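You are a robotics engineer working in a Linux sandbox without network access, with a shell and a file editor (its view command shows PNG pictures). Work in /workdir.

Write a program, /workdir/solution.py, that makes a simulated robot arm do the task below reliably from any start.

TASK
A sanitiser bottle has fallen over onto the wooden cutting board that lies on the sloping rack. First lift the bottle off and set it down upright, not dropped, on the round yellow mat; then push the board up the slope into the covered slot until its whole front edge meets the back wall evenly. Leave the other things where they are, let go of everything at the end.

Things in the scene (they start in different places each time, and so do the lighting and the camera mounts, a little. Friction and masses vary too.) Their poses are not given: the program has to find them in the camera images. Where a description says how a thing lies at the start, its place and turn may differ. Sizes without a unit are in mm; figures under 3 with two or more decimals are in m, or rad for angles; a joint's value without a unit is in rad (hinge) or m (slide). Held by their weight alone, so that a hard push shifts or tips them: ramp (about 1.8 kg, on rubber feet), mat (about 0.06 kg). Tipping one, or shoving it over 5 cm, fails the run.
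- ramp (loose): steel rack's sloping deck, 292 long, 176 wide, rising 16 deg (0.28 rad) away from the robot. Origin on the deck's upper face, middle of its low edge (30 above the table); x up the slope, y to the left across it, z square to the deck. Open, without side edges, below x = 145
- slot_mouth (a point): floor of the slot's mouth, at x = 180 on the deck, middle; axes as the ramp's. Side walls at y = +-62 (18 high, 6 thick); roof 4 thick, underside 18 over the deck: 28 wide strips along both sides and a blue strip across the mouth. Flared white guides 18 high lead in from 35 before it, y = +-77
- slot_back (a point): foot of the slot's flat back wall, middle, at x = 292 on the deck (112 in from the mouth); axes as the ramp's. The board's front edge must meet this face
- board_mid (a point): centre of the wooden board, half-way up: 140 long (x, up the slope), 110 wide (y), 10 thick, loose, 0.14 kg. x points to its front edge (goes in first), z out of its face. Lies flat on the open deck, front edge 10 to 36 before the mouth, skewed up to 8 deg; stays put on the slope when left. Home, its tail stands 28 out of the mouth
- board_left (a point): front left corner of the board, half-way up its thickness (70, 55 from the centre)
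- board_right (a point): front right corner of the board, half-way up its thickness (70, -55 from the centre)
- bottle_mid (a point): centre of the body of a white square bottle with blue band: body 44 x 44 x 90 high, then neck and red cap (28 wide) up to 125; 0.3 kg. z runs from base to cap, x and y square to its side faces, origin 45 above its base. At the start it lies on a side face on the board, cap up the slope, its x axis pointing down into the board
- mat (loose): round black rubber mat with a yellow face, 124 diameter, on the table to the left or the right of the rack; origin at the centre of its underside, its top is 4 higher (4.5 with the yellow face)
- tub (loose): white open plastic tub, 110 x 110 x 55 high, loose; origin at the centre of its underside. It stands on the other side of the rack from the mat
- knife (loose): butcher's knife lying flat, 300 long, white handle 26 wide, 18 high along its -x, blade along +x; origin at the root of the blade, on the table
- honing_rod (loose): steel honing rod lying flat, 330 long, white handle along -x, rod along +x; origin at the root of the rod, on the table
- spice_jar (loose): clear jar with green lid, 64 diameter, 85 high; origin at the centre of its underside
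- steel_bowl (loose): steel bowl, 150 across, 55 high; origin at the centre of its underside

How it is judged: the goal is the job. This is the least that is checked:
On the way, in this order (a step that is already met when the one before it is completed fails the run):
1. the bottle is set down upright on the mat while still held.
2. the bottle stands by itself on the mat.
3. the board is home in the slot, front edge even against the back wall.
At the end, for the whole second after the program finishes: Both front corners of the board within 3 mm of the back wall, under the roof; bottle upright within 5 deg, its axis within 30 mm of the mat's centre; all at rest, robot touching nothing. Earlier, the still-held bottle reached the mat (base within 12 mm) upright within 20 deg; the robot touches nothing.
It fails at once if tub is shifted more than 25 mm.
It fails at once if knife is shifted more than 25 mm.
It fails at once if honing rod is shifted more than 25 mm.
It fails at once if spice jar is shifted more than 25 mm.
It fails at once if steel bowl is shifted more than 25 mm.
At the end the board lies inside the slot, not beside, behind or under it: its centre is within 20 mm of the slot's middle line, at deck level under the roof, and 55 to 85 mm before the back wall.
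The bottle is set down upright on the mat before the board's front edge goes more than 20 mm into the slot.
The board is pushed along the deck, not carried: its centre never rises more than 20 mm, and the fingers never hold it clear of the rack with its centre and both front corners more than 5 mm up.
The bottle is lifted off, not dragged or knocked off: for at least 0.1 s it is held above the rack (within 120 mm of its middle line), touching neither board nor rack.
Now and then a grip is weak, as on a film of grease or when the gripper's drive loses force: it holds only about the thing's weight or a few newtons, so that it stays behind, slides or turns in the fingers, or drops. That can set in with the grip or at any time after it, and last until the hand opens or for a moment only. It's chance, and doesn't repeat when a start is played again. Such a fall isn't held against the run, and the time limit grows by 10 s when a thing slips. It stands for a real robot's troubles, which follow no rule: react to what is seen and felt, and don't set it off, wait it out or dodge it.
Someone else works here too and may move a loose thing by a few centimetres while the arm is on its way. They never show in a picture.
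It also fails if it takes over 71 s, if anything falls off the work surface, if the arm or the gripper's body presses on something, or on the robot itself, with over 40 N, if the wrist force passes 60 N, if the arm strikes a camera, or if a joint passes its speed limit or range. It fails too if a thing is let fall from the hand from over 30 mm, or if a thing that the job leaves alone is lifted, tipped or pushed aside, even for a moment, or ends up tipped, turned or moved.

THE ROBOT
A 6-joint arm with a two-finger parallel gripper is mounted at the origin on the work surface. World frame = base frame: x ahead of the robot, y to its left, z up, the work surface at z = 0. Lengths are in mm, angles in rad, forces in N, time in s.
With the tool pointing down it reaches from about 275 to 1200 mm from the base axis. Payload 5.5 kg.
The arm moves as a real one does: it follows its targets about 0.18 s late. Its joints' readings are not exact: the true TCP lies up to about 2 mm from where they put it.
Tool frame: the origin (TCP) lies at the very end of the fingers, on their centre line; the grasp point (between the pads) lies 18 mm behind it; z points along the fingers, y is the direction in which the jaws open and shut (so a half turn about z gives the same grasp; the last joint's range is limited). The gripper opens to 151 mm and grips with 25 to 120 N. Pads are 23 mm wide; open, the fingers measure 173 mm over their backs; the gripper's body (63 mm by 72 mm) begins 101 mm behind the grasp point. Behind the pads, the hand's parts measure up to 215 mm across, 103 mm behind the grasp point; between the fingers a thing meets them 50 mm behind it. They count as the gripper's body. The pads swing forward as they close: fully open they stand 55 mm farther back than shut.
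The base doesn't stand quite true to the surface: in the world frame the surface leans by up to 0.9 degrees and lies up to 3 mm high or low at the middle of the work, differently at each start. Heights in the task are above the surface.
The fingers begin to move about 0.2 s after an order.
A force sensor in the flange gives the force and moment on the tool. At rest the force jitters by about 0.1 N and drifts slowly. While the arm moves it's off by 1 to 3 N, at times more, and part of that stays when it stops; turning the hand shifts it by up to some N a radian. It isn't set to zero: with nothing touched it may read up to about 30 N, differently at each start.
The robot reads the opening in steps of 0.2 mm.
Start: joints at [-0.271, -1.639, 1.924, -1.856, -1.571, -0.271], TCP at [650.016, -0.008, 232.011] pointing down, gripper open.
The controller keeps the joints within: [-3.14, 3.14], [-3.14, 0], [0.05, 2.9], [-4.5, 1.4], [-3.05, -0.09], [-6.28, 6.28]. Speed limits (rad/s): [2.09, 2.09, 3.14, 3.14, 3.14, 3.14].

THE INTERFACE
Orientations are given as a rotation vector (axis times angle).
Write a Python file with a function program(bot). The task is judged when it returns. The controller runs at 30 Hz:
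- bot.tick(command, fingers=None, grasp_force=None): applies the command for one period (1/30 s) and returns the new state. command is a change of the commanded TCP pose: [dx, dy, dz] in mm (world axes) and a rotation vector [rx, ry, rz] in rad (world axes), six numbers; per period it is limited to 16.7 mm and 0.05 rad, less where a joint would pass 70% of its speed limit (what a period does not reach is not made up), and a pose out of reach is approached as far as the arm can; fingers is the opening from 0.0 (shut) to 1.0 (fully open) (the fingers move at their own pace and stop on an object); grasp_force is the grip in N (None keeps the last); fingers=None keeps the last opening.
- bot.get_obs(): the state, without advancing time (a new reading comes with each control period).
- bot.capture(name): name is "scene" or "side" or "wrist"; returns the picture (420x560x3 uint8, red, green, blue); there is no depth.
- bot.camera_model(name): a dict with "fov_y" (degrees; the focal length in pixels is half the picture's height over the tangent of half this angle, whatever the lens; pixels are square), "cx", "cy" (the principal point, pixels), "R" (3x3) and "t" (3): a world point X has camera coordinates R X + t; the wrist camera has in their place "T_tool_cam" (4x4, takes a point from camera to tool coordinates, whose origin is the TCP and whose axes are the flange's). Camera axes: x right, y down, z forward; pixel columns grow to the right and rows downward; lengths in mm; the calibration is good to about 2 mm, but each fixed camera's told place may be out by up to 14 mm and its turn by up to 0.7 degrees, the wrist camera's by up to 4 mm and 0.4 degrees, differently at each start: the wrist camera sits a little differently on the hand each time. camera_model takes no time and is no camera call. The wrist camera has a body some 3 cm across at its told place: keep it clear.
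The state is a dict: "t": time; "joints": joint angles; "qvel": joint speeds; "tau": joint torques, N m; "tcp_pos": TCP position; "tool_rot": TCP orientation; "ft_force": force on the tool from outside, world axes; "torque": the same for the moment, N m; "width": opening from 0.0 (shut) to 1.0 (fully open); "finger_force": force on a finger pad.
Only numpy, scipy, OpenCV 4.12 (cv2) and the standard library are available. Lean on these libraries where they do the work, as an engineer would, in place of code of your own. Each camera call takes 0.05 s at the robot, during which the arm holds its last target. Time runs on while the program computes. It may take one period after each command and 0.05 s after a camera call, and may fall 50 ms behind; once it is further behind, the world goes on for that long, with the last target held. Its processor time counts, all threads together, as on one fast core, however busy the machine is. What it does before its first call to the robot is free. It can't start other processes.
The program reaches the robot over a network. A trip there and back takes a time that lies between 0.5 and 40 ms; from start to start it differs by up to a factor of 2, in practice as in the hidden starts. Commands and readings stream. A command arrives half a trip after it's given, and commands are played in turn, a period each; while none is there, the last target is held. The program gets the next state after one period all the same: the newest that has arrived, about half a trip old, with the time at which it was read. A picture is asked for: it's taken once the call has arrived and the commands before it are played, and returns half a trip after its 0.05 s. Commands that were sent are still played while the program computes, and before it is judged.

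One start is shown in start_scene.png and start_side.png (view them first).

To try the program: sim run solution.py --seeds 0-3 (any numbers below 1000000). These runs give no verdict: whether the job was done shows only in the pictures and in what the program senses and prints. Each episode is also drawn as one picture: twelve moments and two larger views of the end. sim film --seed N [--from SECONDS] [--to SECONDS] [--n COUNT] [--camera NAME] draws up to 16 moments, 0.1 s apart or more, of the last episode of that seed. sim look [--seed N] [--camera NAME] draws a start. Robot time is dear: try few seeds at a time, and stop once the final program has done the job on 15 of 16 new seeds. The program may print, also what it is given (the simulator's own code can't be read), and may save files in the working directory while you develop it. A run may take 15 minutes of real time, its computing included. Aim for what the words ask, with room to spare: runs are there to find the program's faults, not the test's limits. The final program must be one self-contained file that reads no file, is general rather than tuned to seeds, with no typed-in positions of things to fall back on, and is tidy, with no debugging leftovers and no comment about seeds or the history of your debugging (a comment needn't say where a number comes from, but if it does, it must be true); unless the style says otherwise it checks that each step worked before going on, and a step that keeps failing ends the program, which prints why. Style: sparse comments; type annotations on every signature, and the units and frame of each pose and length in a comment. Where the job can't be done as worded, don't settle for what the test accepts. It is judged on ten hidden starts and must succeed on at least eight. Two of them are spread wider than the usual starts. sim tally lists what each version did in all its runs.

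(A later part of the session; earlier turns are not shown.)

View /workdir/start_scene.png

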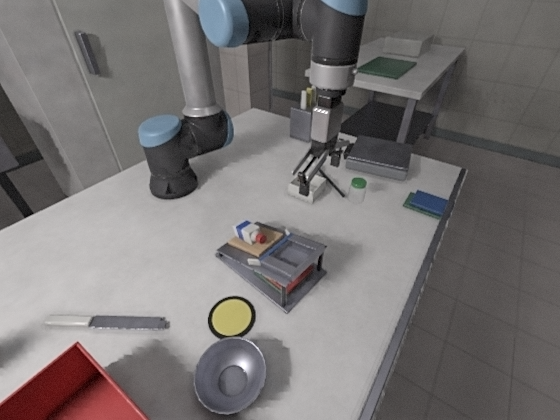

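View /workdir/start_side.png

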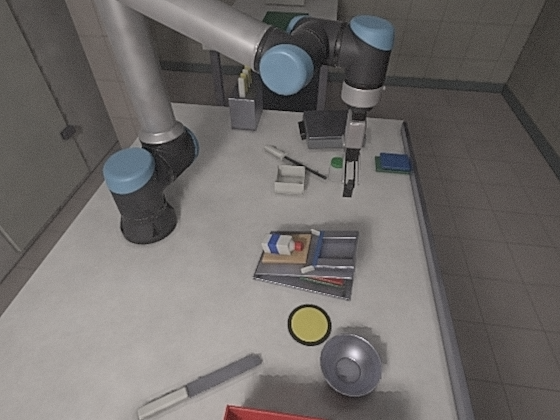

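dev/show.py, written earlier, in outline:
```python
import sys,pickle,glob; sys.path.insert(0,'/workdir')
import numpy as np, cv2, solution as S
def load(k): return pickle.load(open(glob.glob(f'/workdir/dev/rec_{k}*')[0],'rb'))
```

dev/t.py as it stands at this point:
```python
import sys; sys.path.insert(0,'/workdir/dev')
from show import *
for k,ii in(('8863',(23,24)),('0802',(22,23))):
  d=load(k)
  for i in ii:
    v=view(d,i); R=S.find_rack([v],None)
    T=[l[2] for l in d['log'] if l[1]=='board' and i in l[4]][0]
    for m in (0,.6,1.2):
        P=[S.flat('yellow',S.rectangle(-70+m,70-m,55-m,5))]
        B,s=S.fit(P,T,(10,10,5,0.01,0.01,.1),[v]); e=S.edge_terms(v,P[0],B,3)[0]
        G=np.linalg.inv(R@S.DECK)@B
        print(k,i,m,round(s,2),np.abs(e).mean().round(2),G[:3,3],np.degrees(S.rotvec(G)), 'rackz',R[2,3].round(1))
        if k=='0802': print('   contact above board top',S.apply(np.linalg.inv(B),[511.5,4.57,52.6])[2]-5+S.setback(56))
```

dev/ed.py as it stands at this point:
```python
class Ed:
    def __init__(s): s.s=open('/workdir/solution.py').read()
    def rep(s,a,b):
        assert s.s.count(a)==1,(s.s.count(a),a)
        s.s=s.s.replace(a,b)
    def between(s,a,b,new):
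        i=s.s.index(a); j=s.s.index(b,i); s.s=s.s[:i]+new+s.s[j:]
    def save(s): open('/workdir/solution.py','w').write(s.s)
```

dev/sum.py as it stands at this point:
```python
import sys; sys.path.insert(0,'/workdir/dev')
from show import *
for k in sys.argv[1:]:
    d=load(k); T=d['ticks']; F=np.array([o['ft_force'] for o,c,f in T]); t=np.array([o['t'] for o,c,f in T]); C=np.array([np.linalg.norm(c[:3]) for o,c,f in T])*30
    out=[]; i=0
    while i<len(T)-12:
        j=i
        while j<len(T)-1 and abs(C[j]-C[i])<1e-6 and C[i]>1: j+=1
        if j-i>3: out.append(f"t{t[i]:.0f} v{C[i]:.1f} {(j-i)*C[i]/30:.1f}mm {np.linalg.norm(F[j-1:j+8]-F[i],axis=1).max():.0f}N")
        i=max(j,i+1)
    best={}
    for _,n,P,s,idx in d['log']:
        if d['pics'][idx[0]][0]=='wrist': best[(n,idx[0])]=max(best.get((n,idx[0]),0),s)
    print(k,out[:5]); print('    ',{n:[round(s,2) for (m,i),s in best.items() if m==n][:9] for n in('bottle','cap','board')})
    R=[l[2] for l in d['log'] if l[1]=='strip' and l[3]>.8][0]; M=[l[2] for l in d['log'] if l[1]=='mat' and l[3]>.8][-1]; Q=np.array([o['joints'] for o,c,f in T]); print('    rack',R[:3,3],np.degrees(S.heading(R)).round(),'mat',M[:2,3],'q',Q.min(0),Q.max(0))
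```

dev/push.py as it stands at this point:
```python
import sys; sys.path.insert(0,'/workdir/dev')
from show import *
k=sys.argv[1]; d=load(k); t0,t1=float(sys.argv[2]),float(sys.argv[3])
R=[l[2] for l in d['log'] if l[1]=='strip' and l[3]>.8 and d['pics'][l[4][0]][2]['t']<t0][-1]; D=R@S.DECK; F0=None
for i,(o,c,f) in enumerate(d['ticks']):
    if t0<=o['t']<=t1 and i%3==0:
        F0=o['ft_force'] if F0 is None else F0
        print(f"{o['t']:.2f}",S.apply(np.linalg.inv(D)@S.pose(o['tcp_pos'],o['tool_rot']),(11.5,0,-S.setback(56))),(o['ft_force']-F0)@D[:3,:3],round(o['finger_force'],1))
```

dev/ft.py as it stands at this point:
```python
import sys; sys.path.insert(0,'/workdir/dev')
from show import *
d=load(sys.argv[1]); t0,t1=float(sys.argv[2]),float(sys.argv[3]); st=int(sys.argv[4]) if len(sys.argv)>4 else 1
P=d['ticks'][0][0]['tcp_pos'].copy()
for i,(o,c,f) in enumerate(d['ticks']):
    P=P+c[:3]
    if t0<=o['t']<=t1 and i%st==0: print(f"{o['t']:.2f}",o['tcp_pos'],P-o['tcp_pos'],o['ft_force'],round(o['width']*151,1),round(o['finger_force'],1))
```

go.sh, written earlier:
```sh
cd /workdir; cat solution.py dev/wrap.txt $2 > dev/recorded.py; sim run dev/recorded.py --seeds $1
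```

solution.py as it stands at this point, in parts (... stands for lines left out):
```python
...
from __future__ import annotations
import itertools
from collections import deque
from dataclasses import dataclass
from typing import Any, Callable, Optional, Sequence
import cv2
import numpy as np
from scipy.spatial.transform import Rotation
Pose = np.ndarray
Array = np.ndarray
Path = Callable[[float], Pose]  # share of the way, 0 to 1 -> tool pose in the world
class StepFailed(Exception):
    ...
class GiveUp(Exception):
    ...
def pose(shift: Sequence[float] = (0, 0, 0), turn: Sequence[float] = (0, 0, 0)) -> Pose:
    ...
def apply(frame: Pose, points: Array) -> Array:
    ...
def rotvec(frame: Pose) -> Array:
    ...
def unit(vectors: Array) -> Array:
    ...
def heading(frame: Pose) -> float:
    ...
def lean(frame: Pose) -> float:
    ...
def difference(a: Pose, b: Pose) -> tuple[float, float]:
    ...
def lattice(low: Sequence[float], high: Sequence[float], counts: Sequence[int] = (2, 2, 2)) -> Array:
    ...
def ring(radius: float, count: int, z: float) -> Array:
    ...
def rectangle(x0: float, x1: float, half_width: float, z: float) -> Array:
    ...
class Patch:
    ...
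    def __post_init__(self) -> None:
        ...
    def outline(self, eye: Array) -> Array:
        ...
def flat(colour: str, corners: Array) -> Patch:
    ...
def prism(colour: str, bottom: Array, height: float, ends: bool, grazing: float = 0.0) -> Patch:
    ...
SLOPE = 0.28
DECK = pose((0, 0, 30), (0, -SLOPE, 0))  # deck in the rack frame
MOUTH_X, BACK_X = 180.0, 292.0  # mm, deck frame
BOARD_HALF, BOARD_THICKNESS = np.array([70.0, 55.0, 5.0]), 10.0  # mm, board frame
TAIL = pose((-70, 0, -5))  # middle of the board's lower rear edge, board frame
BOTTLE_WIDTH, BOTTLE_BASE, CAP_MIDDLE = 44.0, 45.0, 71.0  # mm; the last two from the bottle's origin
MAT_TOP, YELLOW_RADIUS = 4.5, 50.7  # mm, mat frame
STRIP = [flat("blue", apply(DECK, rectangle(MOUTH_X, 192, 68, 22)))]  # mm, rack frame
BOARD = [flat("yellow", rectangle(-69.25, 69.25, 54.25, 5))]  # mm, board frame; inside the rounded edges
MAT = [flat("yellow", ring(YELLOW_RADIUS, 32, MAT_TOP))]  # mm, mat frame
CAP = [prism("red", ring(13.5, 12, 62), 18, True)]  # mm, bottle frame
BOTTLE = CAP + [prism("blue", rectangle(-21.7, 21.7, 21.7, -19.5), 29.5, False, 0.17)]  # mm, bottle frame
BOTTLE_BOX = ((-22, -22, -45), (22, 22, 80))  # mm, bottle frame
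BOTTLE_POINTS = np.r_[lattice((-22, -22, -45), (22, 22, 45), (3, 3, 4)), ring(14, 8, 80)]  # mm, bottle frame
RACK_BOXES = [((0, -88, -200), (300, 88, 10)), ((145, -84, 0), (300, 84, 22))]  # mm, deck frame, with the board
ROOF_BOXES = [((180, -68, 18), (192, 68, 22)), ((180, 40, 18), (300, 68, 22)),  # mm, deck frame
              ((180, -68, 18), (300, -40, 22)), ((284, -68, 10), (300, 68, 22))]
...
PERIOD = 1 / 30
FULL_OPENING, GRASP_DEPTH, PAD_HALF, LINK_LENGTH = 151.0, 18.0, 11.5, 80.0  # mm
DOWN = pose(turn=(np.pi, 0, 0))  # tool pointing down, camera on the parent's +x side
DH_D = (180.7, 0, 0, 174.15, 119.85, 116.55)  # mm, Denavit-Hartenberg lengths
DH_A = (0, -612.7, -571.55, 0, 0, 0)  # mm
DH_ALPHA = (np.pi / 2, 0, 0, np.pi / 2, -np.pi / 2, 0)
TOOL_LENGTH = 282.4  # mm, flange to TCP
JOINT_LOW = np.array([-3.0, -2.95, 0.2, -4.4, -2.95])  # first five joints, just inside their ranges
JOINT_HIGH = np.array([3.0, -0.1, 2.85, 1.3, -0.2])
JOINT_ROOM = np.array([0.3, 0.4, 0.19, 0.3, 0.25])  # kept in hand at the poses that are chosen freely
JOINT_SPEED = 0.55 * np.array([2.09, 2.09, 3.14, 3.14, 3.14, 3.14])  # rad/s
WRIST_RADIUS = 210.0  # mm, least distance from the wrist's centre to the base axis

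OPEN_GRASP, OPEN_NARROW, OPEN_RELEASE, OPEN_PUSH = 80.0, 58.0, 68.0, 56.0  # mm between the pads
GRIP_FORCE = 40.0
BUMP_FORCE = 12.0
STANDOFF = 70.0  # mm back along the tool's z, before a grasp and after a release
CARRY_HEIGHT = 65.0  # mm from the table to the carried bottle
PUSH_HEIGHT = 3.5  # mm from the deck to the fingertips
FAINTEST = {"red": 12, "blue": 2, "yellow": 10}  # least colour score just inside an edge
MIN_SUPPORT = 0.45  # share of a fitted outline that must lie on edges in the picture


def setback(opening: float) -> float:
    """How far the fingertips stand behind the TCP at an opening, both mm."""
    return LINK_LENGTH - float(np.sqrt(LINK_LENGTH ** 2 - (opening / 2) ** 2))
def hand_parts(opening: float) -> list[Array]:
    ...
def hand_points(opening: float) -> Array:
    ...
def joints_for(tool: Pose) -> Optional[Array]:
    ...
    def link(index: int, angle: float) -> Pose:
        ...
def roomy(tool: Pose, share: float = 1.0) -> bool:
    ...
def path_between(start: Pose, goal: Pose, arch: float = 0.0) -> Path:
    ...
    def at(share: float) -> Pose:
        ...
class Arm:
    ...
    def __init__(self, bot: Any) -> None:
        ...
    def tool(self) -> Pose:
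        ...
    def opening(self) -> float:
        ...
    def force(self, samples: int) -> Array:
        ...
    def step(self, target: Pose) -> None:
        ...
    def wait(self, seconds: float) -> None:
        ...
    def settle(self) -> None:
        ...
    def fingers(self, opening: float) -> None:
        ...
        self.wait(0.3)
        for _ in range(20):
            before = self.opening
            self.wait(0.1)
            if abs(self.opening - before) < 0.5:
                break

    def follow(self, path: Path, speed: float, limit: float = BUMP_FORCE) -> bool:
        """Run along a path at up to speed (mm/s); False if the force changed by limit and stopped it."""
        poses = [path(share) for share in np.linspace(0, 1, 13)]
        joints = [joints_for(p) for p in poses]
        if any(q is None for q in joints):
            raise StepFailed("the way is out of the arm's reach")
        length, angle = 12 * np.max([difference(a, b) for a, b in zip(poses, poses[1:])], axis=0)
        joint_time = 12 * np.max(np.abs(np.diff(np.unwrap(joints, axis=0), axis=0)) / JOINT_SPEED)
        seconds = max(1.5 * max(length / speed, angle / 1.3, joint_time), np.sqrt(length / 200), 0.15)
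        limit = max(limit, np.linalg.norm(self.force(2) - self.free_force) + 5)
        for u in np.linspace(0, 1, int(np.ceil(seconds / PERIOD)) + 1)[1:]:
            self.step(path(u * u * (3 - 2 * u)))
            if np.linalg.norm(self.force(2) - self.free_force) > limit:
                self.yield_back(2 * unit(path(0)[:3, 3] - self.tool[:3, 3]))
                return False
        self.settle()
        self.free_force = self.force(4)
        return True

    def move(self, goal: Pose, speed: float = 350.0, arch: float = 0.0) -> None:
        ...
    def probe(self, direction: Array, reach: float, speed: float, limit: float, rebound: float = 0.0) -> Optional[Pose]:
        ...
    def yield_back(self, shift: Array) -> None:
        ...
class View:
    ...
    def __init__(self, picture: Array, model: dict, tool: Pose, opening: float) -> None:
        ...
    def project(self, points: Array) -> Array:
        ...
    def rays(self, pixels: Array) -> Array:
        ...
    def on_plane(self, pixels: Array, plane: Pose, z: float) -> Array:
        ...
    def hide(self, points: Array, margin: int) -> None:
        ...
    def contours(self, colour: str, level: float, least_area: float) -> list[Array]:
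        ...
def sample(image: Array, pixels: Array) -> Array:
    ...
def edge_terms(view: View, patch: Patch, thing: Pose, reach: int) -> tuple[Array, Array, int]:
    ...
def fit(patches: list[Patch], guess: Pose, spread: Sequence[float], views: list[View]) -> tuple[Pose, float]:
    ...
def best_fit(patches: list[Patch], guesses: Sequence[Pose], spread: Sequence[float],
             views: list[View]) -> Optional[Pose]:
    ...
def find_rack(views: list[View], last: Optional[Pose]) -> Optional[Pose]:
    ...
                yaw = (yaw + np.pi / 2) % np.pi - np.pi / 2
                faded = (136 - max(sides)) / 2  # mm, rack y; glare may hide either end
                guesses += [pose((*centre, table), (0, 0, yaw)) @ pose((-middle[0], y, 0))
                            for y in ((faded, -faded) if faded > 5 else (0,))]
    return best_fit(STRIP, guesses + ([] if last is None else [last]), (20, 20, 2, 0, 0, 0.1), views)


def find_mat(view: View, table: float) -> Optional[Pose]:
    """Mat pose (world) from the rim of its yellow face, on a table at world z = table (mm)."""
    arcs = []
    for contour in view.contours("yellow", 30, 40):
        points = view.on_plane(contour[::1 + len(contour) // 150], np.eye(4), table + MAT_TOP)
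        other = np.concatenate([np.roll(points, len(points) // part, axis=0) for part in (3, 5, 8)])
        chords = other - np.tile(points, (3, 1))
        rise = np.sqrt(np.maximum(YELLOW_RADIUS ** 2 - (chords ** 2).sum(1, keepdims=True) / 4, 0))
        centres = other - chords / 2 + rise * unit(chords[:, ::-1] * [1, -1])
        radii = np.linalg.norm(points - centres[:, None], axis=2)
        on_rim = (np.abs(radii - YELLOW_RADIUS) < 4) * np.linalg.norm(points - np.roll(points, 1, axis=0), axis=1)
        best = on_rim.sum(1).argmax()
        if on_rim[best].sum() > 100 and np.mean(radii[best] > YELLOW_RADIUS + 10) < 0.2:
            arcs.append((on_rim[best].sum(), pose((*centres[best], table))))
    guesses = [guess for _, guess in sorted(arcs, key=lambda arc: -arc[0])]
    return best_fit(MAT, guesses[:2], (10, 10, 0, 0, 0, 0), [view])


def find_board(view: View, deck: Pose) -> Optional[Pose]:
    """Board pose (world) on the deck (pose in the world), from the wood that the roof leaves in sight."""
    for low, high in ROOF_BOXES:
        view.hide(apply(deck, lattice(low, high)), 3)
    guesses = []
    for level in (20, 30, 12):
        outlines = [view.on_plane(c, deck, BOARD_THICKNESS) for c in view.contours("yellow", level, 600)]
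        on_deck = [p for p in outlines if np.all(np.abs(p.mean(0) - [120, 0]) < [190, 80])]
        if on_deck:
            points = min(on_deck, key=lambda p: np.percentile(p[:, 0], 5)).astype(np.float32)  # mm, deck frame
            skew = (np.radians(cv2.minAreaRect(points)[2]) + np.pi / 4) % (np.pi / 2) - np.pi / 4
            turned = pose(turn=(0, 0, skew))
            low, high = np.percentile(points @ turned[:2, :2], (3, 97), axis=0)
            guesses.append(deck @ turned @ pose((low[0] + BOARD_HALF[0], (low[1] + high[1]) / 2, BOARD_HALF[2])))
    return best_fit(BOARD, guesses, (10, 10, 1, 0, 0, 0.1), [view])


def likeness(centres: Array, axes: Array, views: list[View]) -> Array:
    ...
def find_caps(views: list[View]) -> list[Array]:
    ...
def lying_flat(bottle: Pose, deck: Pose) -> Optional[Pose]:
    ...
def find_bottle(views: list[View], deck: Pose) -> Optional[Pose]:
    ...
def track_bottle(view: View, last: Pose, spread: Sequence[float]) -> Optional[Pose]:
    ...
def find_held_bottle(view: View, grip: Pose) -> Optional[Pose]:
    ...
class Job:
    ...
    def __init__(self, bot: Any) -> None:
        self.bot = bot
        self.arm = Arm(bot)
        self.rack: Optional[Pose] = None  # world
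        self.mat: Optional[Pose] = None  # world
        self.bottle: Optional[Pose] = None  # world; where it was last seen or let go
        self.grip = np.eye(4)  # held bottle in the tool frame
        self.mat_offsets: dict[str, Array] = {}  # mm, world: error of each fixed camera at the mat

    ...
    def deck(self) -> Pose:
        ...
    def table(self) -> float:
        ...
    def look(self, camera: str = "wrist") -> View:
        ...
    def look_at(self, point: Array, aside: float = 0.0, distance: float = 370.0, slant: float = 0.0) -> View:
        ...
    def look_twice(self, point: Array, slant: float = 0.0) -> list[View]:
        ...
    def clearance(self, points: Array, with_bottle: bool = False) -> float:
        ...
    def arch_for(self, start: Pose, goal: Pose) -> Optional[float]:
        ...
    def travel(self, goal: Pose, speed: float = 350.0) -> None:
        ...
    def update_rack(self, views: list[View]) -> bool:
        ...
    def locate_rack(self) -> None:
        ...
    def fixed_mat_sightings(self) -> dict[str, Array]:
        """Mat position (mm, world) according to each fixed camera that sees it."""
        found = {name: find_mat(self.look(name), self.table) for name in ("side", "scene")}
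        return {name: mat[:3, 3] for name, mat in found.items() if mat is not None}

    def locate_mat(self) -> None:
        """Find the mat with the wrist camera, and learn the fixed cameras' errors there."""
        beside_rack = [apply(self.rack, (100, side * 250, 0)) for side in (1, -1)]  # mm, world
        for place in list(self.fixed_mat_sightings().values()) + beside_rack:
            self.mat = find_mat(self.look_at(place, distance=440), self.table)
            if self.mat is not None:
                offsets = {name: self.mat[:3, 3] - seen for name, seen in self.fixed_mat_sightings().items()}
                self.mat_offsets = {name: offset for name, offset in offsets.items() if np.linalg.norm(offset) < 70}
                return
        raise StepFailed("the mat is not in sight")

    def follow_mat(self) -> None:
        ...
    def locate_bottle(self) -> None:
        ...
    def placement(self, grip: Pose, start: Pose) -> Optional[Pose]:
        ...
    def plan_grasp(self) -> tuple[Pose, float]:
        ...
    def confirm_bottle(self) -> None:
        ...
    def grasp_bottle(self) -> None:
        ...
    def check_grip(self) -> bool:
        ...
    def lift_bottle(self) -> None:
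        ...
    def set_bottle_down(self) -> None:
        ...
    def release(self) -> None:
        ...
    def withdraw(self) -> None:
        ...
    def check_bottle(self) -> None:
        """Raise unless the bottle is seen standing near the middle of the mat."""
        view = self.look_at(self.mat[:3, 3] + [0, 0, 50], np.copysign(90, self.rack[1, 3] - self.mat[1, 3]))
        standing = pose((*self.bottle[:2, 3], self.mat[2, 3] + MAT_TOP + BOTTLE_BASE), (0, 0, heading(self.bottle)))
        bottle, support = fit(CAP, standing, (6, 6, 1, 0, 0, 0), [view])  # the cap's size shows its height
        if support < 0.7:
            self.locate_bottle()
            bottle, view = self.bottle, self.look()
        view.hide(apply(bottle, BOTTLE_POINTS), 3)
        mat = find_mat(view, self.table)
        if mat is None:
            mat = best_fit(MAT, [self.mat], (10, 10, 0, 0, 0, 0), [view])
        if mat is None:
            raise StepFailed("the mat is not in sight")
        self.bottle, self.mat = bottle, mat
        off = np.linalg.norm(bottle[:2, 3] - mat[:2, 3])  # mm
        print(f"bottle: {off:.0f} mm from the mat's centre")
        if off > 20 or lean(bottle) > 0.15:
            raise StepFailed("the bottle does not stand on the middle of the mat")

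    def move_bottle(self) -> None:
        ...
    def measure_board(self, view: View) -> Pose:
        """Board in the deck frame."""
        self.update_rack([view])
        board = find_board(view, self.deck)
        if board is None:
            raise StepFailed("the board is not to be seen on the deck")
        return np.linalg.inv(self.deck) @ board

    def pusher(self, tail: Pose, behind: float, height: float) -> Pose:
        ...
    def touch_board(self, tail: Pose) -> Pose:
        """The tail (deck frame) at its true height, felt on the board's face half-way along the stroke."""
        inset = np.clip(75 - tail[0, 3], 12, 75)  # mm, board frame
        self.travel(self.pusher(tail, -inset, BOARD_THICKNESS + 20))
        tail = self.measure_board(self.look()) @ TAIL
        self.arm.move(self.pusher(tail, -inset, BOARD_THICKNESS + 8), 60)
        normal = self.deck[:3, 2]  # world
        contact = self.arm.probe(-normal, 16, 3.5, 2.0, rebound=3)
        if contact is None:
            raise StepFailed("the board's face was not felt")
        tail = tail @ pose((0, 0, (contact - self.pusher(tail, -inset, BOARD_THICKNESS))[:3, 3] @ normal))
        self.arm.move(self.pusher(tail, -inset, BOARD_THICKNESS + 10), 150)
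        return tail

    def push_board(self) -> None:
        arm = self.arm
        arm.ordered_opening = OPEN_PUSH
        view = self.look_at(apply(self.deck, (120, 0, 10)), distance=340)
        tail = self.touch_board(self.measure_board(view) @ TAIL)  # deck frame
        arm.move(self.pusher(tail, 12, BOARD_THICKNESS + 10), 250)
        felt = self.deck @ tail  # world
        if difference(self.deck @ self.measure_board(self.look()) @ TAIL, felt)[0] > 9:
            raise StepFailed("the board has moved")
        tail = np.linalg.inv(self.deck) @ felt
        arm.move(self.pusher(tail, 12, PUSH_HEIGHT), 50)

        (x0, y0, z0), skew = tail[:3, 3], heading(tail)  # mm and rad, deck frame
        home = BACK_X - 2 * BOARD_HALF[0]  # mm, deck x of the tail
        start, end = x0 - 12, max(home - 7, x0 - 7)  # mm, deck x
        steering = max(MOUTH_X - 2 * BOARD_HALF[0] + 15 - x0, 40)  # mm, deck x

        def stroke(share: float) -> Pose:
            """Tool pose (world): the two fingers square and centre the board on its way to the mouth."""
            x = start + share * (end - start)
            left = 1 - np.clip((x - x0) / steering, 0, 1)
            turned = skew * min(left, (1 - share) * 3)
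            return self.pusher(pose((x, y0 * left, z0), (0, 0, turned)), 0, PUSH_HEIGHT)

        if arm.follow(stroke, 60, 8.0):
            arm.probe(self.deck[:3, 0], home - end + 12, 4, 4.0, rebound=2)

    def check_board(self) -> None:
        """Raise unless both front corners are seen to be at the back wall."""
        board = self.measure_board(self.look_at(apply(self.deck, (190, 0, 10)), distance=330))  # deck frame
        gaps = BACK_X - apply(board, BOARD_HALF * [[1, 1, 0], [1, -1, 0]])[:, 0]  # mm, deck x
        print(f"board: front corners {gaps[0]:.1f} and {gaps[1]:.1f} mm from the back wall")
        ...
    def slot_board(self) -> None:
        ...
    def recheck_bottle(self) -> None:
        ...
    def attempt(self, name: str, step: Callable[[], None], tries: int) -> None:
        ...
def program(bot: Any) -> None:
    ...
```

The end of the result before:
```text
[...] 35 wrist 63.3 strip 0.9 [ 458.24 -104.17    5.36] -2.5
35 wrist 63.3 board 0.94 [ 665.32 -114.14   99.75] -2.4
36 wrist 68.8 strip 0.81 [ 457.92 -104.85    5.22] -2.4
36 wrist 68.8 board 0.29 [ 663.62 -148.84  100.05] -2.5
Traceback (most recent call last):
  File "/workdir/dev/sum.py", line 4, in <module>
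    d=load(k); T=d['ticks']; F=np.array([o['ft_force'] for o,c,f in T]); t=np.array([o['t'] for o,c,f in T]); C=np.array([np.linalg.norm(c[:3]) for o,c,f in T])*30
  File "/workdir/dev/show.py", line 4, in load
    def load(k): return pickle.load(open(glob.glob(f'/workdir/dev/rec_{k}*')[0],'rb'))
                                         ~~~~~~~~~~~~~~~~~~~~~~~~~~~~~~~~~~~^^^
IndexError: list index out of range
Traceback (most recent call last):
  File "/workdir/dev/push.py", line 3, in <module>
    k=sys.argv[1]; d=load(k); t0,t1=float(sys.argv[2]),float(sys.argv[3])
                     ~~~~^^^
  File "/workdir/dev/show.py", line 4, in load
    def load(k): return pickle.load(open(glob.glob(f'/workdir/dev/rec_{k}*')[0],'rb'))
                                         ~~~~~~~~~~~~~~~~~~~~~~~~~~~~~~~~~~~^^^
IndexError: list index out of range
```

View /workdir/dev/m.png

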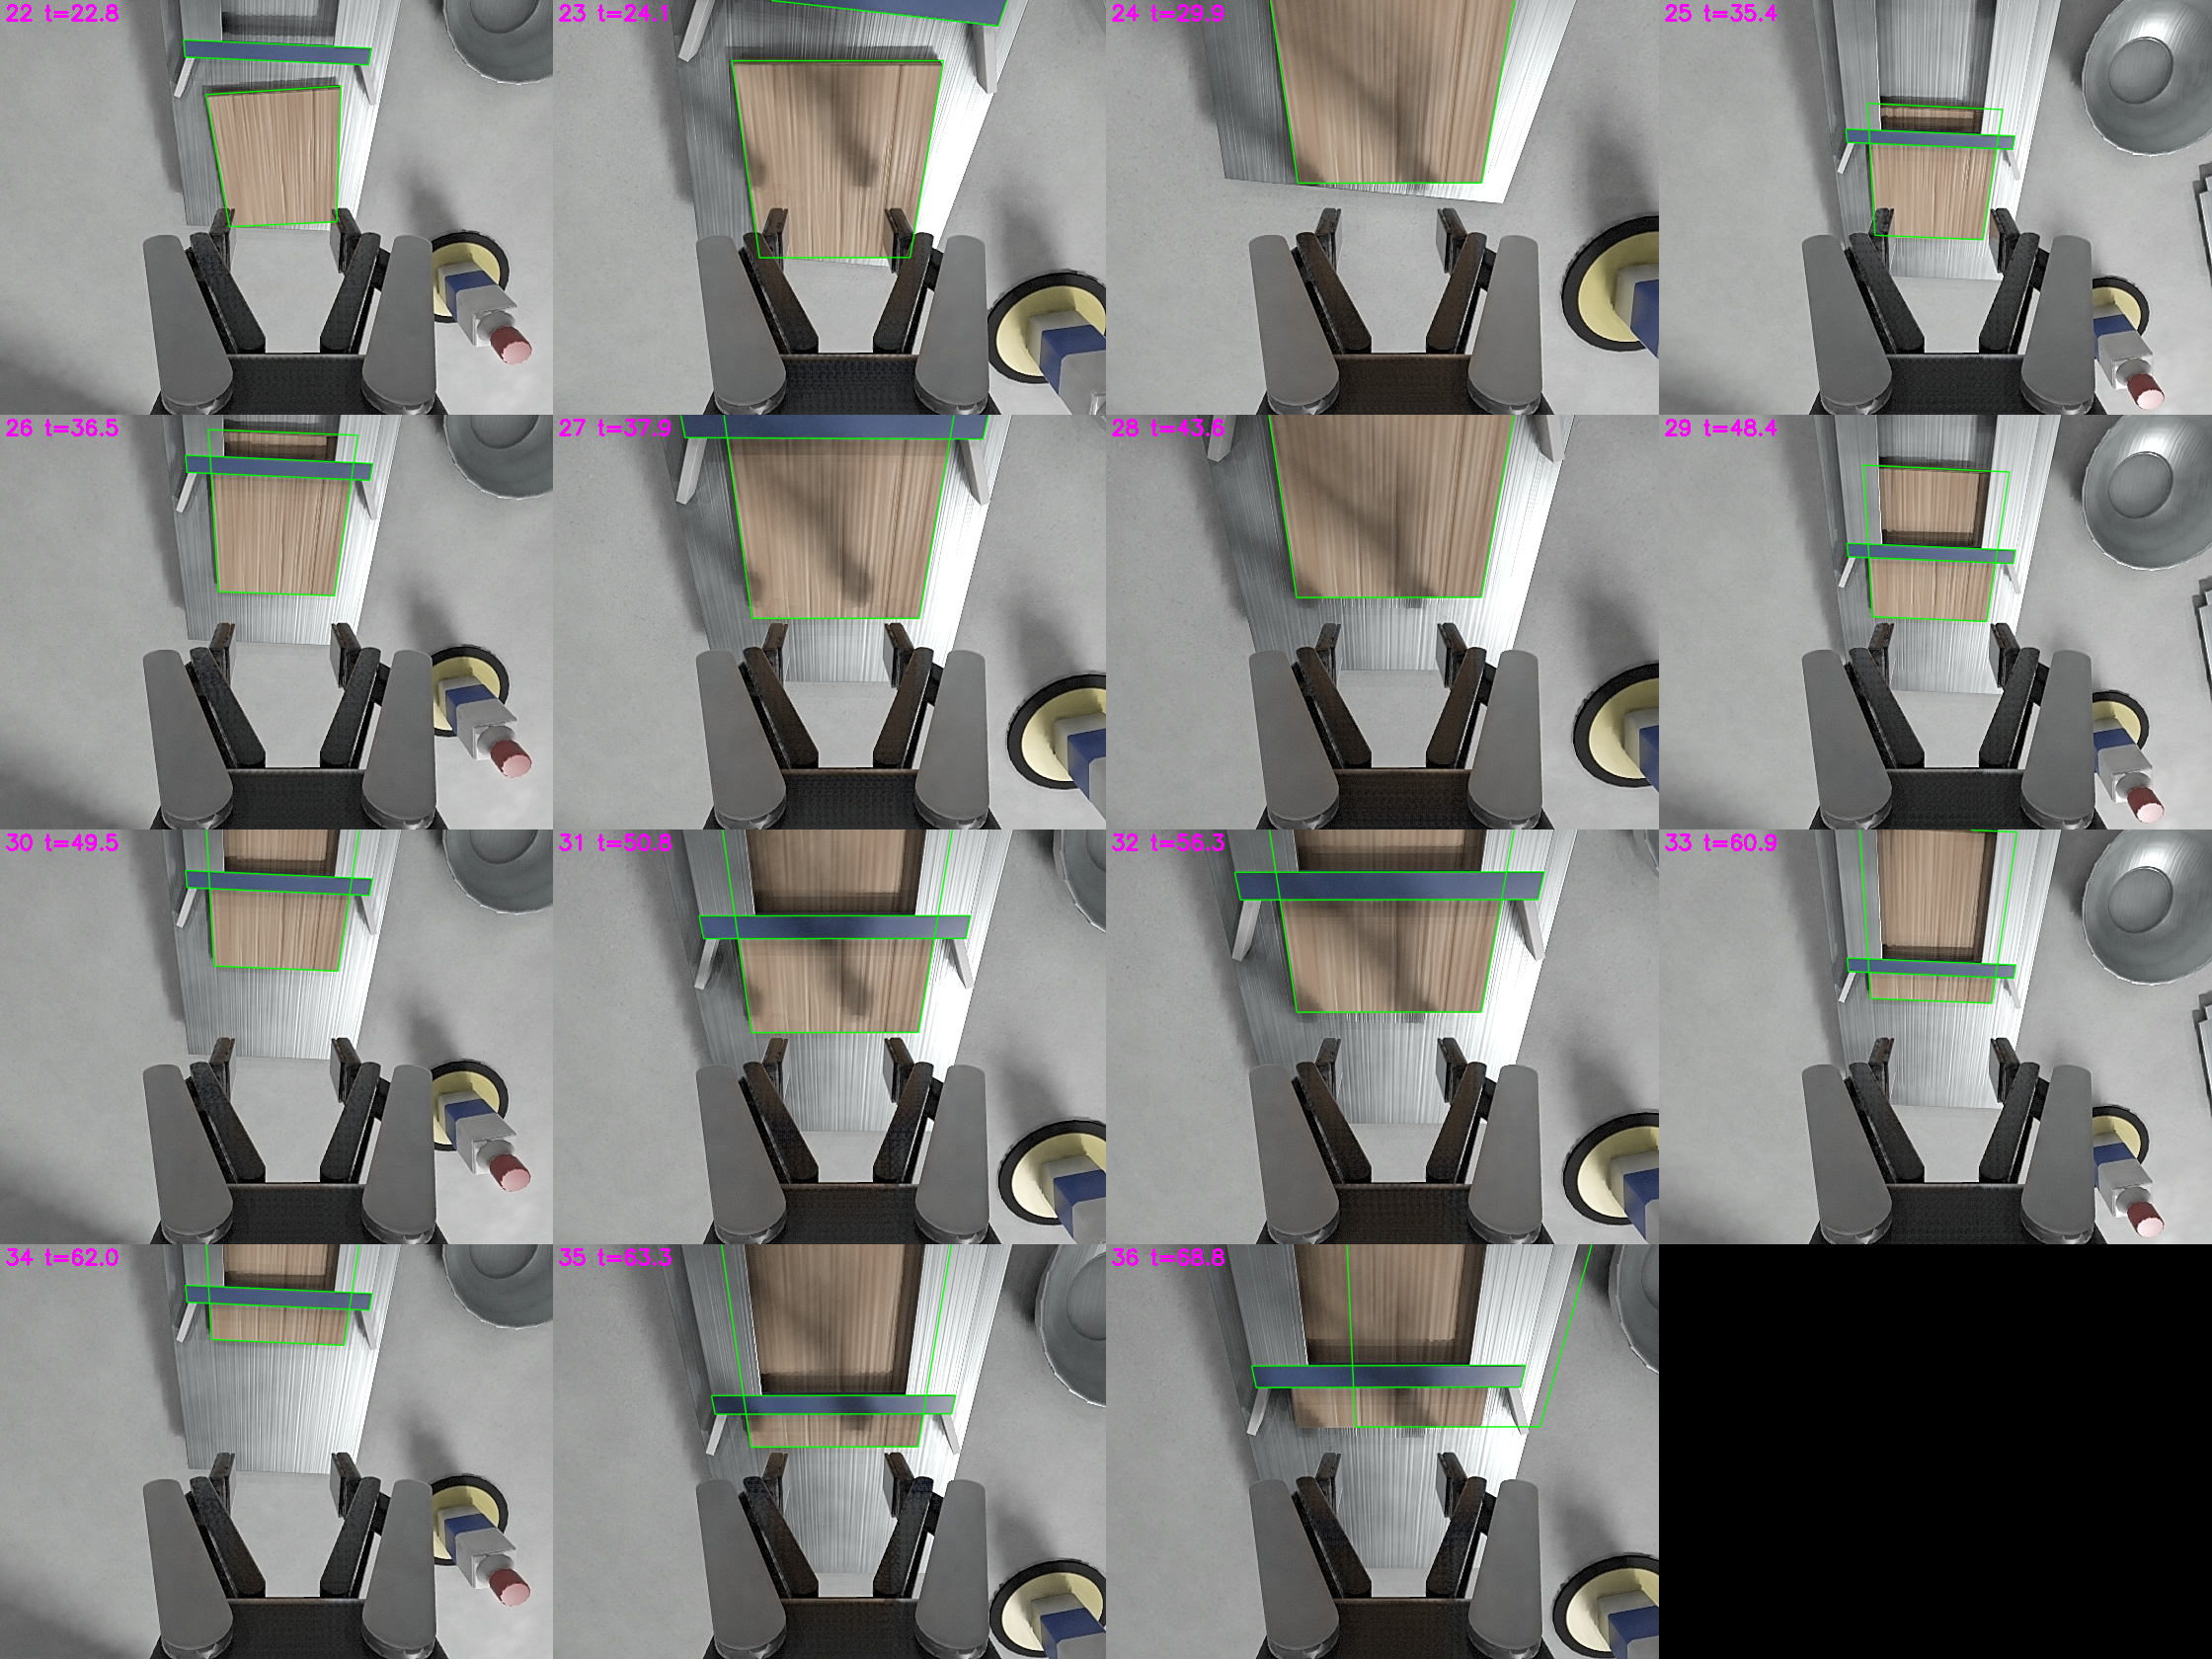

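```bash
cd /workdir; cat > dev/t.py <<'E'
import sys,os; sys.path.insert(0,'/workdir/dev')
from show import *
for f in sorted(glob.glob('dev/rec_*'),key=os.path.getmtime)[3:]:
    try: d=pickle.load(open(f,'rb'))
    except: continue
    m=[l for l in d['log'] if l[1]=='mat' and d['pics'][l[4][0]][0]=='wrist'][0]
    M,s=S.fit(S.MAT,m[2],(10,10,10,0,0,0),[view(d,m[4][0])])
    b=[l for l in d['log'] if l[1]=='bottle' and d['pics'][l[4][0]][2]['width']<.3][-1]
    R=[l[2] for l in d['log'] if l[1]=='strip' and l[3]>.8 and l[4][0]<b[4][0]][-1]
    z=b[2][2,3]-49.5
    print(f[8:12],'contact',round(z,1),'rack err',round(z-R[2,3],1),'mat err',round(z-M[2,3],1),M[:2,3])
E
python3 dev/t.py
```

```text
4129 contact -5.7 rack err -3.7 mat err 2.7 [ 518.73 -252.75]
1813 contact -1.1 rack err -1.6 mat err 1.9 [ 513.97 -246.79]
7158 contact 0.9 rack err 2.8 mat err 4.7 [412.07 408.53]
0414 contact -3.9 rack err -0.5 mat err 6.8 [ 492.04 -257.1 ]
0199 contact -1.1 rack err -1.8 mat err 3.9 [438.13 265.07]
9383 contact 2.8 rack err 1.1 mat err 3.9 [ 591.6  -229.79]
6023 contact -3.1 rack err -3.0 mat err 3.7 [ 403.14 -264.75]
2901 contact -0.9 rack err -0.7 mat err 3.4 [415.59 249.84]
4947 contact -3.9 rack err -1.3 mat err 2.3 [ 512.19 -298.68]
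7700 contact -1.5 rack err -0.8 mat err 3.5 [450.7  297.43]
4826 contact -3.4 rack err -3.3 mat err 3.4 [ 403.14 -264.75]
1100 contact 2.7 rack err 1.1 mat err 3.8 [ 591.6  -229.79]
5019 contact 0.3 rack err 1.2 mat err 3.2 [ 430.8  -365.75]
4261 contact -3.9 rack err -0.4 mat err 2.4 [ 462.25 -389.71]
5535 contact 2.5 rack err 0.5 mat err 3.2 [ 578.59 -382.78]
5453 contact 4.7 rack err 2.7 mat err 4.7 [ 382.09 -327.69]
6111 contact -4.4 rack err -1.9 mat err 2.9 [ 510.39 -283.13]
5364 contact 3.2 rack err 1.5 mat err 1.0 [ 449.3  -184.26]
6825 contact 8.0 rack err 7.4 mat err 5.7 [485.59 321.31]
```

```bash
cd /workdir; python3 - <<'E'
import sys; sys.path.insert(0,'dev')
from ed import Ed
e=Ed()
e.rep("4.5, 50.7","4.5, 50.3")
e.rep('''def find_mat(view: View, table: float) -> Optional[Pose]:
    """Mat pose (world) from the rim of its yellow face, on a table at world z = table (mm)."""''','''def find_mat(view: View, table: float, doubt: float = 0.0) -> Optional[Pose]:
    """Mat pose (world) from the rim of its yellow face; the table is at world z = table +- doubt (mm)."""''')
e.rep("guesses[:2], (10, 10, 0, 0, 0, 0)","guesses[:2], (10, 10, doubt, 0, 0, 0)")
e.rep("distance=440), self.table)","distance=440), self.table, 4)")
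e.rep("""        found = {name: find_mat(self.look(name), self.table) for""","""        table = self.table if self.mat is None else self.mat[2, 3]  # mm, world z
        found = {name: find_mat(self.look(name), table) for""")
e.rep("mat = find_mat(view, self.table)","mat = find_mat(view, self.mat[2, 3])")
e.rep('''def find_board(view: View, deck: Pose) -> Optional[Pose]:
    """Board pose (world) on the deck (pose in the world), from the wood that the roof leaves in sight."""''','''def find_board(view: View, deck: Pose, expected: Optional[Pose]) -> Optional[Pose]:
    """Board pose from the wood that the roof leaves in sight; all poses in the world."""''')
e.rep("best_fit(BOARD, guesses, (10","best_fit(BOARD, guesses + ([] if expected is None else [expected]), (10")
e.rep("""        board = find_board(view, self.deck)
        if board is None:
            raise StepFailed("the board is not to be seen on the deck")
        return np.linalg.inv(self.deck) @ board
""","""        board = find_board(view, self.deck, None if self.board is None else self.deck @ self.board)
        if board is None:
            raise StepFailed("the board is not to be seen on the deck")
        self.board = np.linalg.inv(self.deck) @ board
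        return self.board
""")
e.rep("""        self.grip = np.eye(4)""","""        self.board: Optional[Pose] = None  # deck frame; where it was last seen or pushed
        self.grip = np.eye(4)""")
e.rep('''    def follow(self, path: Path, speed: float, limit: float = BUMP_FORCE) -> bool:
        """Run along a path at up to speed (mm/s); False if the force changed by limit and stopped it."""''','''    def follow(self, path: Path, speed: float, give: Optional[Array] = None) -> bool:
        """Run along a path at up to speed (mm/s); False if a bump stopped it.

        Pressed along the world direction give, the hand gives way by up to MOST_GIVE.
        """''')
e.rep("""        limit = max(limit, np""","""        give, given = np.zeros(3) if give is None else give, 0.0  # given in mm
        limit = max(BUMP_FORCE, np""")
e.rep("""            self.step(path(u * u * (3 - 2 * u)))
            if np.linalg.norm(self.force(2) - self.free_force) > limit:
""","""            self.step(pose(given * give) @ path(u * u * (3 - 2 * u)))
            force = self.force(2) - self.free_force
            given = min(given + 0.6 * max(force @ give - 1.2, 0) * PERIOD, MOST_GIVE)
            if np.linalg.norm(force) > limit:
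""")
e.rep("PUSH_HEIGHT = 3.5  # mm from the deck to the fingertips\n","PUSH_HEIGHT = 3.0  # mm from the deck to the fingertips\nMOST_GIVE = 3.5  # mm; the deck may be steeper than it looks, as the base does not stand true\n")
e.rep("""        if arm.follow(stroke, 60, 8.0):
            arm.probe(self.deck[:3, 0], home - end + 12, 4, 4.0, rebound=2)
""","""        if arm.follow(stroke, 60, give=self.deck[:3, 2]):
            arm.probe(self.deck[:3, 0], home - end + 12, 4, 4.0, rebound=2)
            self.board = pose((home, 0, 0)) @ np.linalg.inv(TAIL)
""")
e.rep("BOARD_THICKNESS + 8), 60","BOARD_THICKNESS + 6), 60"); e.rep("-normal, 16, 3.5, 2.0","-normal, 15, 4, 2.0")
e.save()
E
bash dev/go.sh 12,18,17 | grep -v -E "find the (rack|mat): done|drawn"
```

```text
seed 12: ran (40.84 s, 0.05 s of it while the program computed)
  peaks (forces smoothed over 0.04 s; joint_speed as a share of its limit): {'wrist_N': 28.01, 'joint_speed': 0.52}
  printed:
    bottle: 2 mm from the mat's centre
    stand the bottle on the mat: done at 21.2 s
    board: front corners -0.1 and -1.0 mm from the back wall
    push the board home: done at 37.8 s
    bottle: 2 mm from the mat's centre
    check the bottle again: done at 39.5 s
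    rec 440519986_7.67
seed 18: ran (40.39 s, 0.07 s of it while the program computed)
  peaks (forces smoothed over 0.04 s; joint_speed as a share of its limit): {'wrist_N': 22.51, 'joint_speed': 0.52}; upsets: ['mat was moved 35 mm at 7.2 s']
  printed:
    bottle: 1 mm from the mat's centre
    stand the bottle on the mat: done at 20.9 s
    board: front corners -0.5 and -0.0 mm from the back wall
    push the board home: done at 37.8 s
    bottle: 1 mm from the mat's centre
    check the bottle again: done at 39.1 s
    rec 014342747_9.64
seed 17: ran (41.83 s, 0.05 s of it while the program computed)
  peaks (forces smoothed over 0.04 s; joint_speed as a share of its limit): {'wrist_N': 13.03, 'joint_speed': 0.48}
  printed:
    bottle: 4 mm from the mat's centre
    stand the bottle on the mat: done at 21.7 s
    board: front corners -0.4 and 0.0 mm from the back wall
    push the board home: done at 38.4 s
    bottle: 4 mm from the mat's centre
    check the bottle again: done at 40.5 s
    rec 006244446_22.64
3 run
```

```bash
cd /workdir; python3 dev/sum.py 4405 0143 0062 | grep v5; python3 dev/push.py 4405 29.5 36; python3 dev/ft.py 4405 16.5 18.3
```

```text
4405 ['t16 v5.5 8.2mm 34N', 't25 v4.0 8.7mm 8N', 't34 v4.0 5.3mm 7N']
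0143 ['t15 v5.5 10.3mm 29N', 't24 v4.0 10.0mm 9N', 't33 v4.0 8.7mm 9N']
0062 ['t16 v5.5 6.4mm 17N', 't26 v4.0 8.9mm 9N', 't35 v4.0 3.5mm 6N']
29.57 [  3.27 -12.17  12.36] [0. 0. 0.] 0.0
29.67 [  3.23 -12.14   8.22] [ 0.6  -1.12 -0.49] 0.0
29.77 [  3.15 -12.11   4.67] [ 0.68 -1.11 -0.26] 0.0
29.87 [  3.12 -12.09   2.72] [ 1.2  -0.45 -0.18] 0.0
29.97 [  3.14 -12.09   1.94] [ 1.43 -0.96  0.26] 0.0
30.07 [  3.16 -12.11   1.68] [ 0.93 -0.85 -0.04] 0.0
30.17 [  3.19 -12.04   1.6 ] [ 0.57 -0.89 -0.27] 0.0
30.27 [  3.25 -11.44   1.57] [ 0.61 -0.52 -0.5 ] 0.0
30.37 [  3.69 -11.08   1.56] [ 0.27 -0.91 -0.02] 0.0
30.47 [  4.62 -10.95   1.55] [ 0.15 -0.35 -0.22] 0.0
30.57 [  6.06 -10.91   1.56] [ 0.14 -1.07 -0.27] 0.0
30.67 [  8.01 -10.89   1.55] [ 0.12 -0.14 -0.21] 0.0
30.77 [ 10.31 -10.86   1.53] [-1.41 -0.41  0.31] 0.8
30.87 [ 13.06 -10.71   1.49] [-1.48  0.17  0.6 ] 1.1
30.97 [ 16.28 -10.22   1.5 ] [-2.06 -0.74  1.24] 1.2
31.07 [19.94 -9.39  1.49] [-1.62 -1.42  1.79] 1.4
31.17 [23.94 -8.35  1.49] [-1.44 -0.71  1.53] 1.4
31.27 [28.27 -7.2   1.52] [-1.35 -0.52  2.18] 1.4
31.37 [32.87 -5.96  1.56] [-1.99 -1.14  2.59] 1.5
31.47 [37.72 -4.65  1.61] [-2.19 -1.18  2.66] 1.5
31.57 [42.79 -3.26  1.67] [-2.33 -1.36  2.78] 1.4
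31.67 [48.06 -1.84  1.75] [-1.36 -1.34  1.7 ] 1.2
31.77 [53.47 -0.73  1.82] [-1.04 -0.69  1.4 ] 1.1
31.87 [58.99 -0.25  1.88] [-1.21 -0.44  1.39] 1.2
31.97 [64.58 -0.07  1.91] [-1.82 -0.7   2.25] 1.4
32.07 [70.22 -0.01  1.94] [-2.04 -0.24  3.26] 1.6
32.17 [75.89  0.    2.  ] [-1.97 -1.14  2.8 ] 1.7
32.27 [81.55  0.01  2.09] [-2.77 -1.09  3.93] 1.9
32.37 [87.15  0.01  2.16] [-2.88 -1.43  2.92] 1.9
32.47 [92.72  0.02  2.27] [-2.57 -0.32  1.77] 1.6
32.57 [98.19  0.02  2.37] [-1.1  -0.11  0.78] 1.3
32.67 [103.5    0.02   2.44] [-1.53 -0.6   2.04] 1.2
32.77 [108.61   0.02   2.47] [-3.07 -0.67  1.53] 1.4
32.87 [113.49   0.02   2.5 ] [-2.4   0.15  2.18] 1.6
32.97 [118.15   0.02   2.54] [-2.92 -0.73  2.62] 1.7
33.07 [122.54   0.02   2.59] [-2.13 -1.35  2.88] 1.7
33.17 [126.63   0.03   2.65] [-1.97 -0.77  1.37] 1.6
33.27 [130.41   0.03   2.74] [-1.92 -0.52  1.41] 1.3
33.37 [133.8    0.03   2.8 ] [-1.93 -0.49  1.18] 1.1
33.47 [136.78   0.03   2.84] [-1.64 -0.72  1.28] 1.1
33.57 [139.31   0.03   2.85] [-1.8  -0.41  0.48] 1.2
33.67 [141.36   0.03   2.87] [-1.14 -0.22  1.35] 1.2
33.77 [142.9    0.04   2.88] [-1.15 -0.4   1.22] 1.3
33.87 [143.93   0.04   2.89] [-1.16 -0.67  1.35] 1.3
33.97 [144.43   0.04   2.89] [-1.46 -0.64  1.77] 1.4
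34.07 [144.61   0.04   2.88] [-1.13 -0.6   1.65] 1.4
34.17 [144.82   0.04   2.88] [-1.54 -0.4   1.88] 1.4
34.27 [145.14   0.04   2.88] [-1.67 -0.63  2.08] 1.4
34.37 [145.52   0.04   2.89] [-1.71 -0.39  2.1 ] 1.5
34.47 [145.91   0.05   2.89] [-1.85 -1.    2.21] 1.5
34.57 [146.3    0.04   2.89] [-1.89 -0.89  1.85] 1.5
34.67 [146.7    0.04   2.89] [-1.88 -0.77  1.87] 1.5
34.77 [147.1    0.04   2.89] [-1.64 -0.8   1.97] 1.6
34.87 [147.49   0.04   2.89] [-1.64 -1.04  1.61] 1.6
34.97 [147.89   0.04   2.89] [-1.96 -1.24  2.58] 1.6
35.07 [148.29   0.04   2.89] [-1.93 -0.76  2.08] 1.7
35.17 [148.68   0.03   2.89] [-2.69 -0.97  2.47] 2.0
35.27 [148.84   0.06   2.84] [-4.82 -1.49  3.98] 3.3
35.37 [148.97   0.07   2.8 ] [-6.97 -1.43  5.78] 4.5
35.47 [148.39  -0.01   2.85] [-0.03 -1.41  0.65] 0.5
35.57 [147.58   0.05   2.85] [ 1.37 -0.11  0.13] 0.0
35.67 [147.13   0.06   2.84] [ 0.87 -0.51  0.29] 0.0
35.77 [146.87   0.1    3.07] [ 1.42 -0.87 -0.19] 0.0
35.87 [146.5    0.14   6.15] [ 0.89 -0.46 -1.56] 0.0
35.97 [146.12   0.12  13.98] [ 0.37 -0.39 -1.37] 0.0
16.50 [ 390.77 -325.11   53.3 ] [ 0.05 -0.19 -0.92] [ 7.44 23.03 -8.86] 43.1 41.2
16.53 [ 390.77 -325.11   53.12] [ 0.04 -0.19 -0.92] [ 7.31 22.95 -8.9 ] 43.1 41.2
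16.57 [ 390.77 -325.11   52.93] [ 0.05 -0.19 -0.92] [ 7.49 22.88 -8.72] 43.1 41.2
16.60 [ 390.77 -325.1    52.75] [ 0.04 -0.19 -0.92] [ 7.49 22.59 -9.23] 43.1 41.2
16.63 [ 390.77 -325.11   52.57] [ 0.05 -0.18 -0.92] [ 7.33 22.92 -8.98] 43.1 41.2
16.67 [ 390.77 -325.11   52.38] [ 0.04 -0.19 -0.92] [ 7.46 23.11 -8.83] 43.1 41.2
16.70 [ 390.77 -325.1    52.2 ] [ 0.05 -0.19 -0.92] [ 7.52 22.7  -8.67] 43.1 41.2
16.73 [ 390.77 -325.11   52.02] [ 0.05 -0.18 -0.92] [ 7.61 22.69 -8.71] 43.1 41.2
16.77 [ 390.77 -325.11   51.84] [ 0.05 -0.18 -0.92] [ 7.83 23.09 -8.5 ] 43.1 41.2
16.80 [ 390.77 -325.11   51.65] [ 0.05 -0.18 -0.92] [ 7.76 23.07 -8.56] 43.1 41.2
16.83 [ 390.77 -325.11   51.47] [ 0.05 -0.18 -0.92] [ 7.51 22.88 -8.25] 43.1 41.2
16.87 [ 390.77 -325.11   51.29] [ 0.05 -0.18 -0.92] [ 7.66 22.68 -8.33] 43.1 41.2
16.90 [ 390.77 -325.11   51.1 ] [ 0.05 -0.18 -0.92] [ 7.57 22.91 -8.35] 43.1 41.2
16.93 [ 390.77 -325.11   50.92] [ 0.05 -0.19 -0.92] [ 7.72 22.58 -8.74] 43.1 41.2
16.97 [ 390.77 -325.11   50.73] [ 0.05 -0.18 -0.92] [ 7.3  22.86 -8.47] 43.1 41.2
17.00 [ 390.77 -325.11   50.55] [ 0.05 -0.18 -0.92] [ 7.39 22.76 -9.29] 43.1 41.2
17.03 [ 390.77 -325.11   50.37] [ 0.04 -0.19 -0.92] [ 7.51 22.41 -8.97] 43.1 41.2
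17.07 [ 390.77 -325.11   50.18] [ 0.05 -0.19 -0.92] [ 7.   22.7  -8.24] 43.1 41.2
17.10 [ 390.79 -325.17   50.07] [ 0.03 -0.12 -0.99] [ 1.83 26.37  1.18] 43.1 42.3
17.13 [ 390.8  -325.24   50.  ] [-0.01  0.07  0.07] [-2.74 29.79  9.79] 43.1 43.2
17.17 [ 390.81 -325.3    49.94] [-0.03  0.13  0.13] [-6.9  33.01 17.57] 43.1 44.0
17.20 [ 390.82 -325.33   49.95] [-0.03  0.16  0.13] [-7.71 33.91 18.56] 43.1 44.3
17.23 [ 390.8  -325.31   49.98] [-0.02  0.14  0.09] [-4.67 32.08 13.76] 43.1 43.8
17.27 [ 390.79 -325.28   50.01] [-0.    0.11  0.06] [-2.53 30.34  9.33] 43.1 43.3
17.30 [ 390.77 -325.25   50.03] [0.01 0.08 0.04] [-0.65 28.99  6.  ] 43.1 42.9
17.42 [ 390.76 -325.19   50.08] [ 0.02  0.01 -0.  ] [ 2.46 26.   -0.06] 43.1 42.2
17.45 [ 390.76 -325.17   50.08] [ 0.02  0.   -0.01] [ 2.94 25.6  -0.92] 43.1 42.1
17.48 [ 390.76 -325.17   50.08] [ 0.02 -0.   -0.01] [ 3.09 25.25 -1.55] 43.1 42.1
17.52 [ 390.76 -325.17   50.09] [ 0.02 -0.01 -0.02] [ 3.49 25.21 -1.61] 43.1 42.0
17.55 [ 390.76 -325.16   50.09] [ 0.02 -0.01 -0.02] [ 4.01 25.09 -2.02] 43.1 42.0
17.58 [ 390.76 -325.16   50.09] [ 0.02 -0.01 -0.02] [ 4.09 24.92 -2.08] 43.1 42.0
17.62 [ 390.76 -325.16   50.09] [ 0.03 -0.01 -0.02] [ 7.39 21.06 -9.27] 43.6 19.0
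17.65 [ 390.77 -325.16   50.07] [ 0.01 -0.01  0.  ] [ 7.09 22.69 -6.28] 48.1 0.0
17.68 [ 390.78 -325.17   50.07] [ 0.  0. -0.] [ 7.47 22.26 -6.3 ] 53.4 0.0
17.72 [ 390.78 -325.18   50.07] [-0.  0. -0.] [ 6.93 22.23 -6.51] 58.8 0.0
17.75 [ 390.79 -325.17   50.07] [-0. -0. -0.] [ 6.8  22.42 -6.28] 64.1 0.0
17.78 [ 390.78 -325.18   50.07] [ 0.  0. -0.] [ 7.11 22.63 -6.26] 67.5 0.0
17.82 [ 390.78 -325.17   50.07] [-0. -0. -0.] [ 7.07 22.45 -6.44] 68.0 0.0
17.85 [ 390.78 -325.17   50.07] [ 0.  0. -0.] [ 7.26 22.33 -6.5 ] 68.0 0.0
17.88 [ 390.79 -325.17   50.07] [-0.   -0.01  0.  ] [ 7.21 22.23 -6.38] 68.0 0.0
17.92 [ 390.79 -325.17   50.07] [-0.41 -0.09  0.37] [ 7.25 22.49 -6.55] 68.0 0.0
17.95 [ 390.78 -325.17   50.07] [-1.56 -0.33  1.42] [ 7.21 22.7  -6.68] 68.0 0.0
17.98 [ 390.76 -325.16   50.09] [-3.38 -0.73  3.07] [ 7.24 22.54 -6.49] 68.0 0.0
18.02 [ 390.61 -325.14   50.21] [-5.69 -1.27  5.19] [ 7.54 22.11 -6.75] 68.0 0.0
18.05 [ 390.21 -325.17   50.52] [-8.29 -1.87  7.61] [ 7.65 22.77 -6.82] 68.0 0.0
18.08 [ 389.51 -325.28   51.16] [-11.05  -2.49  10.12] [ 7.37 23.22 -7.34] 68.0 0.0
18.12 [ 388.37 -325.48   52.17] [-13.78  -3.1   12.62] [ 7.99 22.2  -7.3 ] 68.0 0.0
18.15 [ 386.78 -325.79   53.6 ] [-16.37  -3.67  15.01] [ 8.69 22.32 -7.87] 68.0 0.0
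18.18 [ 384.7  -326.23   55.43] [-18.74  -4.16  17.21] [ 8.39 22.7  -7.66] 68.0 0.0
18.22 [ 382.17 -326.81   57.69] [-20.83  -4.56  19.15] [ 8.09 23.39 -6.18] 68.0 0.0
18.25 [ 379.2  -327.5    60.34] [-22.59  -4.87  20.8 ] [ 8.32 23.05 -6.58] 68.0 0.0
18.28 [ 375.85 -328.3    63.34] [-24.    -5.07  22.14] [ 8.32 23.27 -7.16] 68.0 0.0
```

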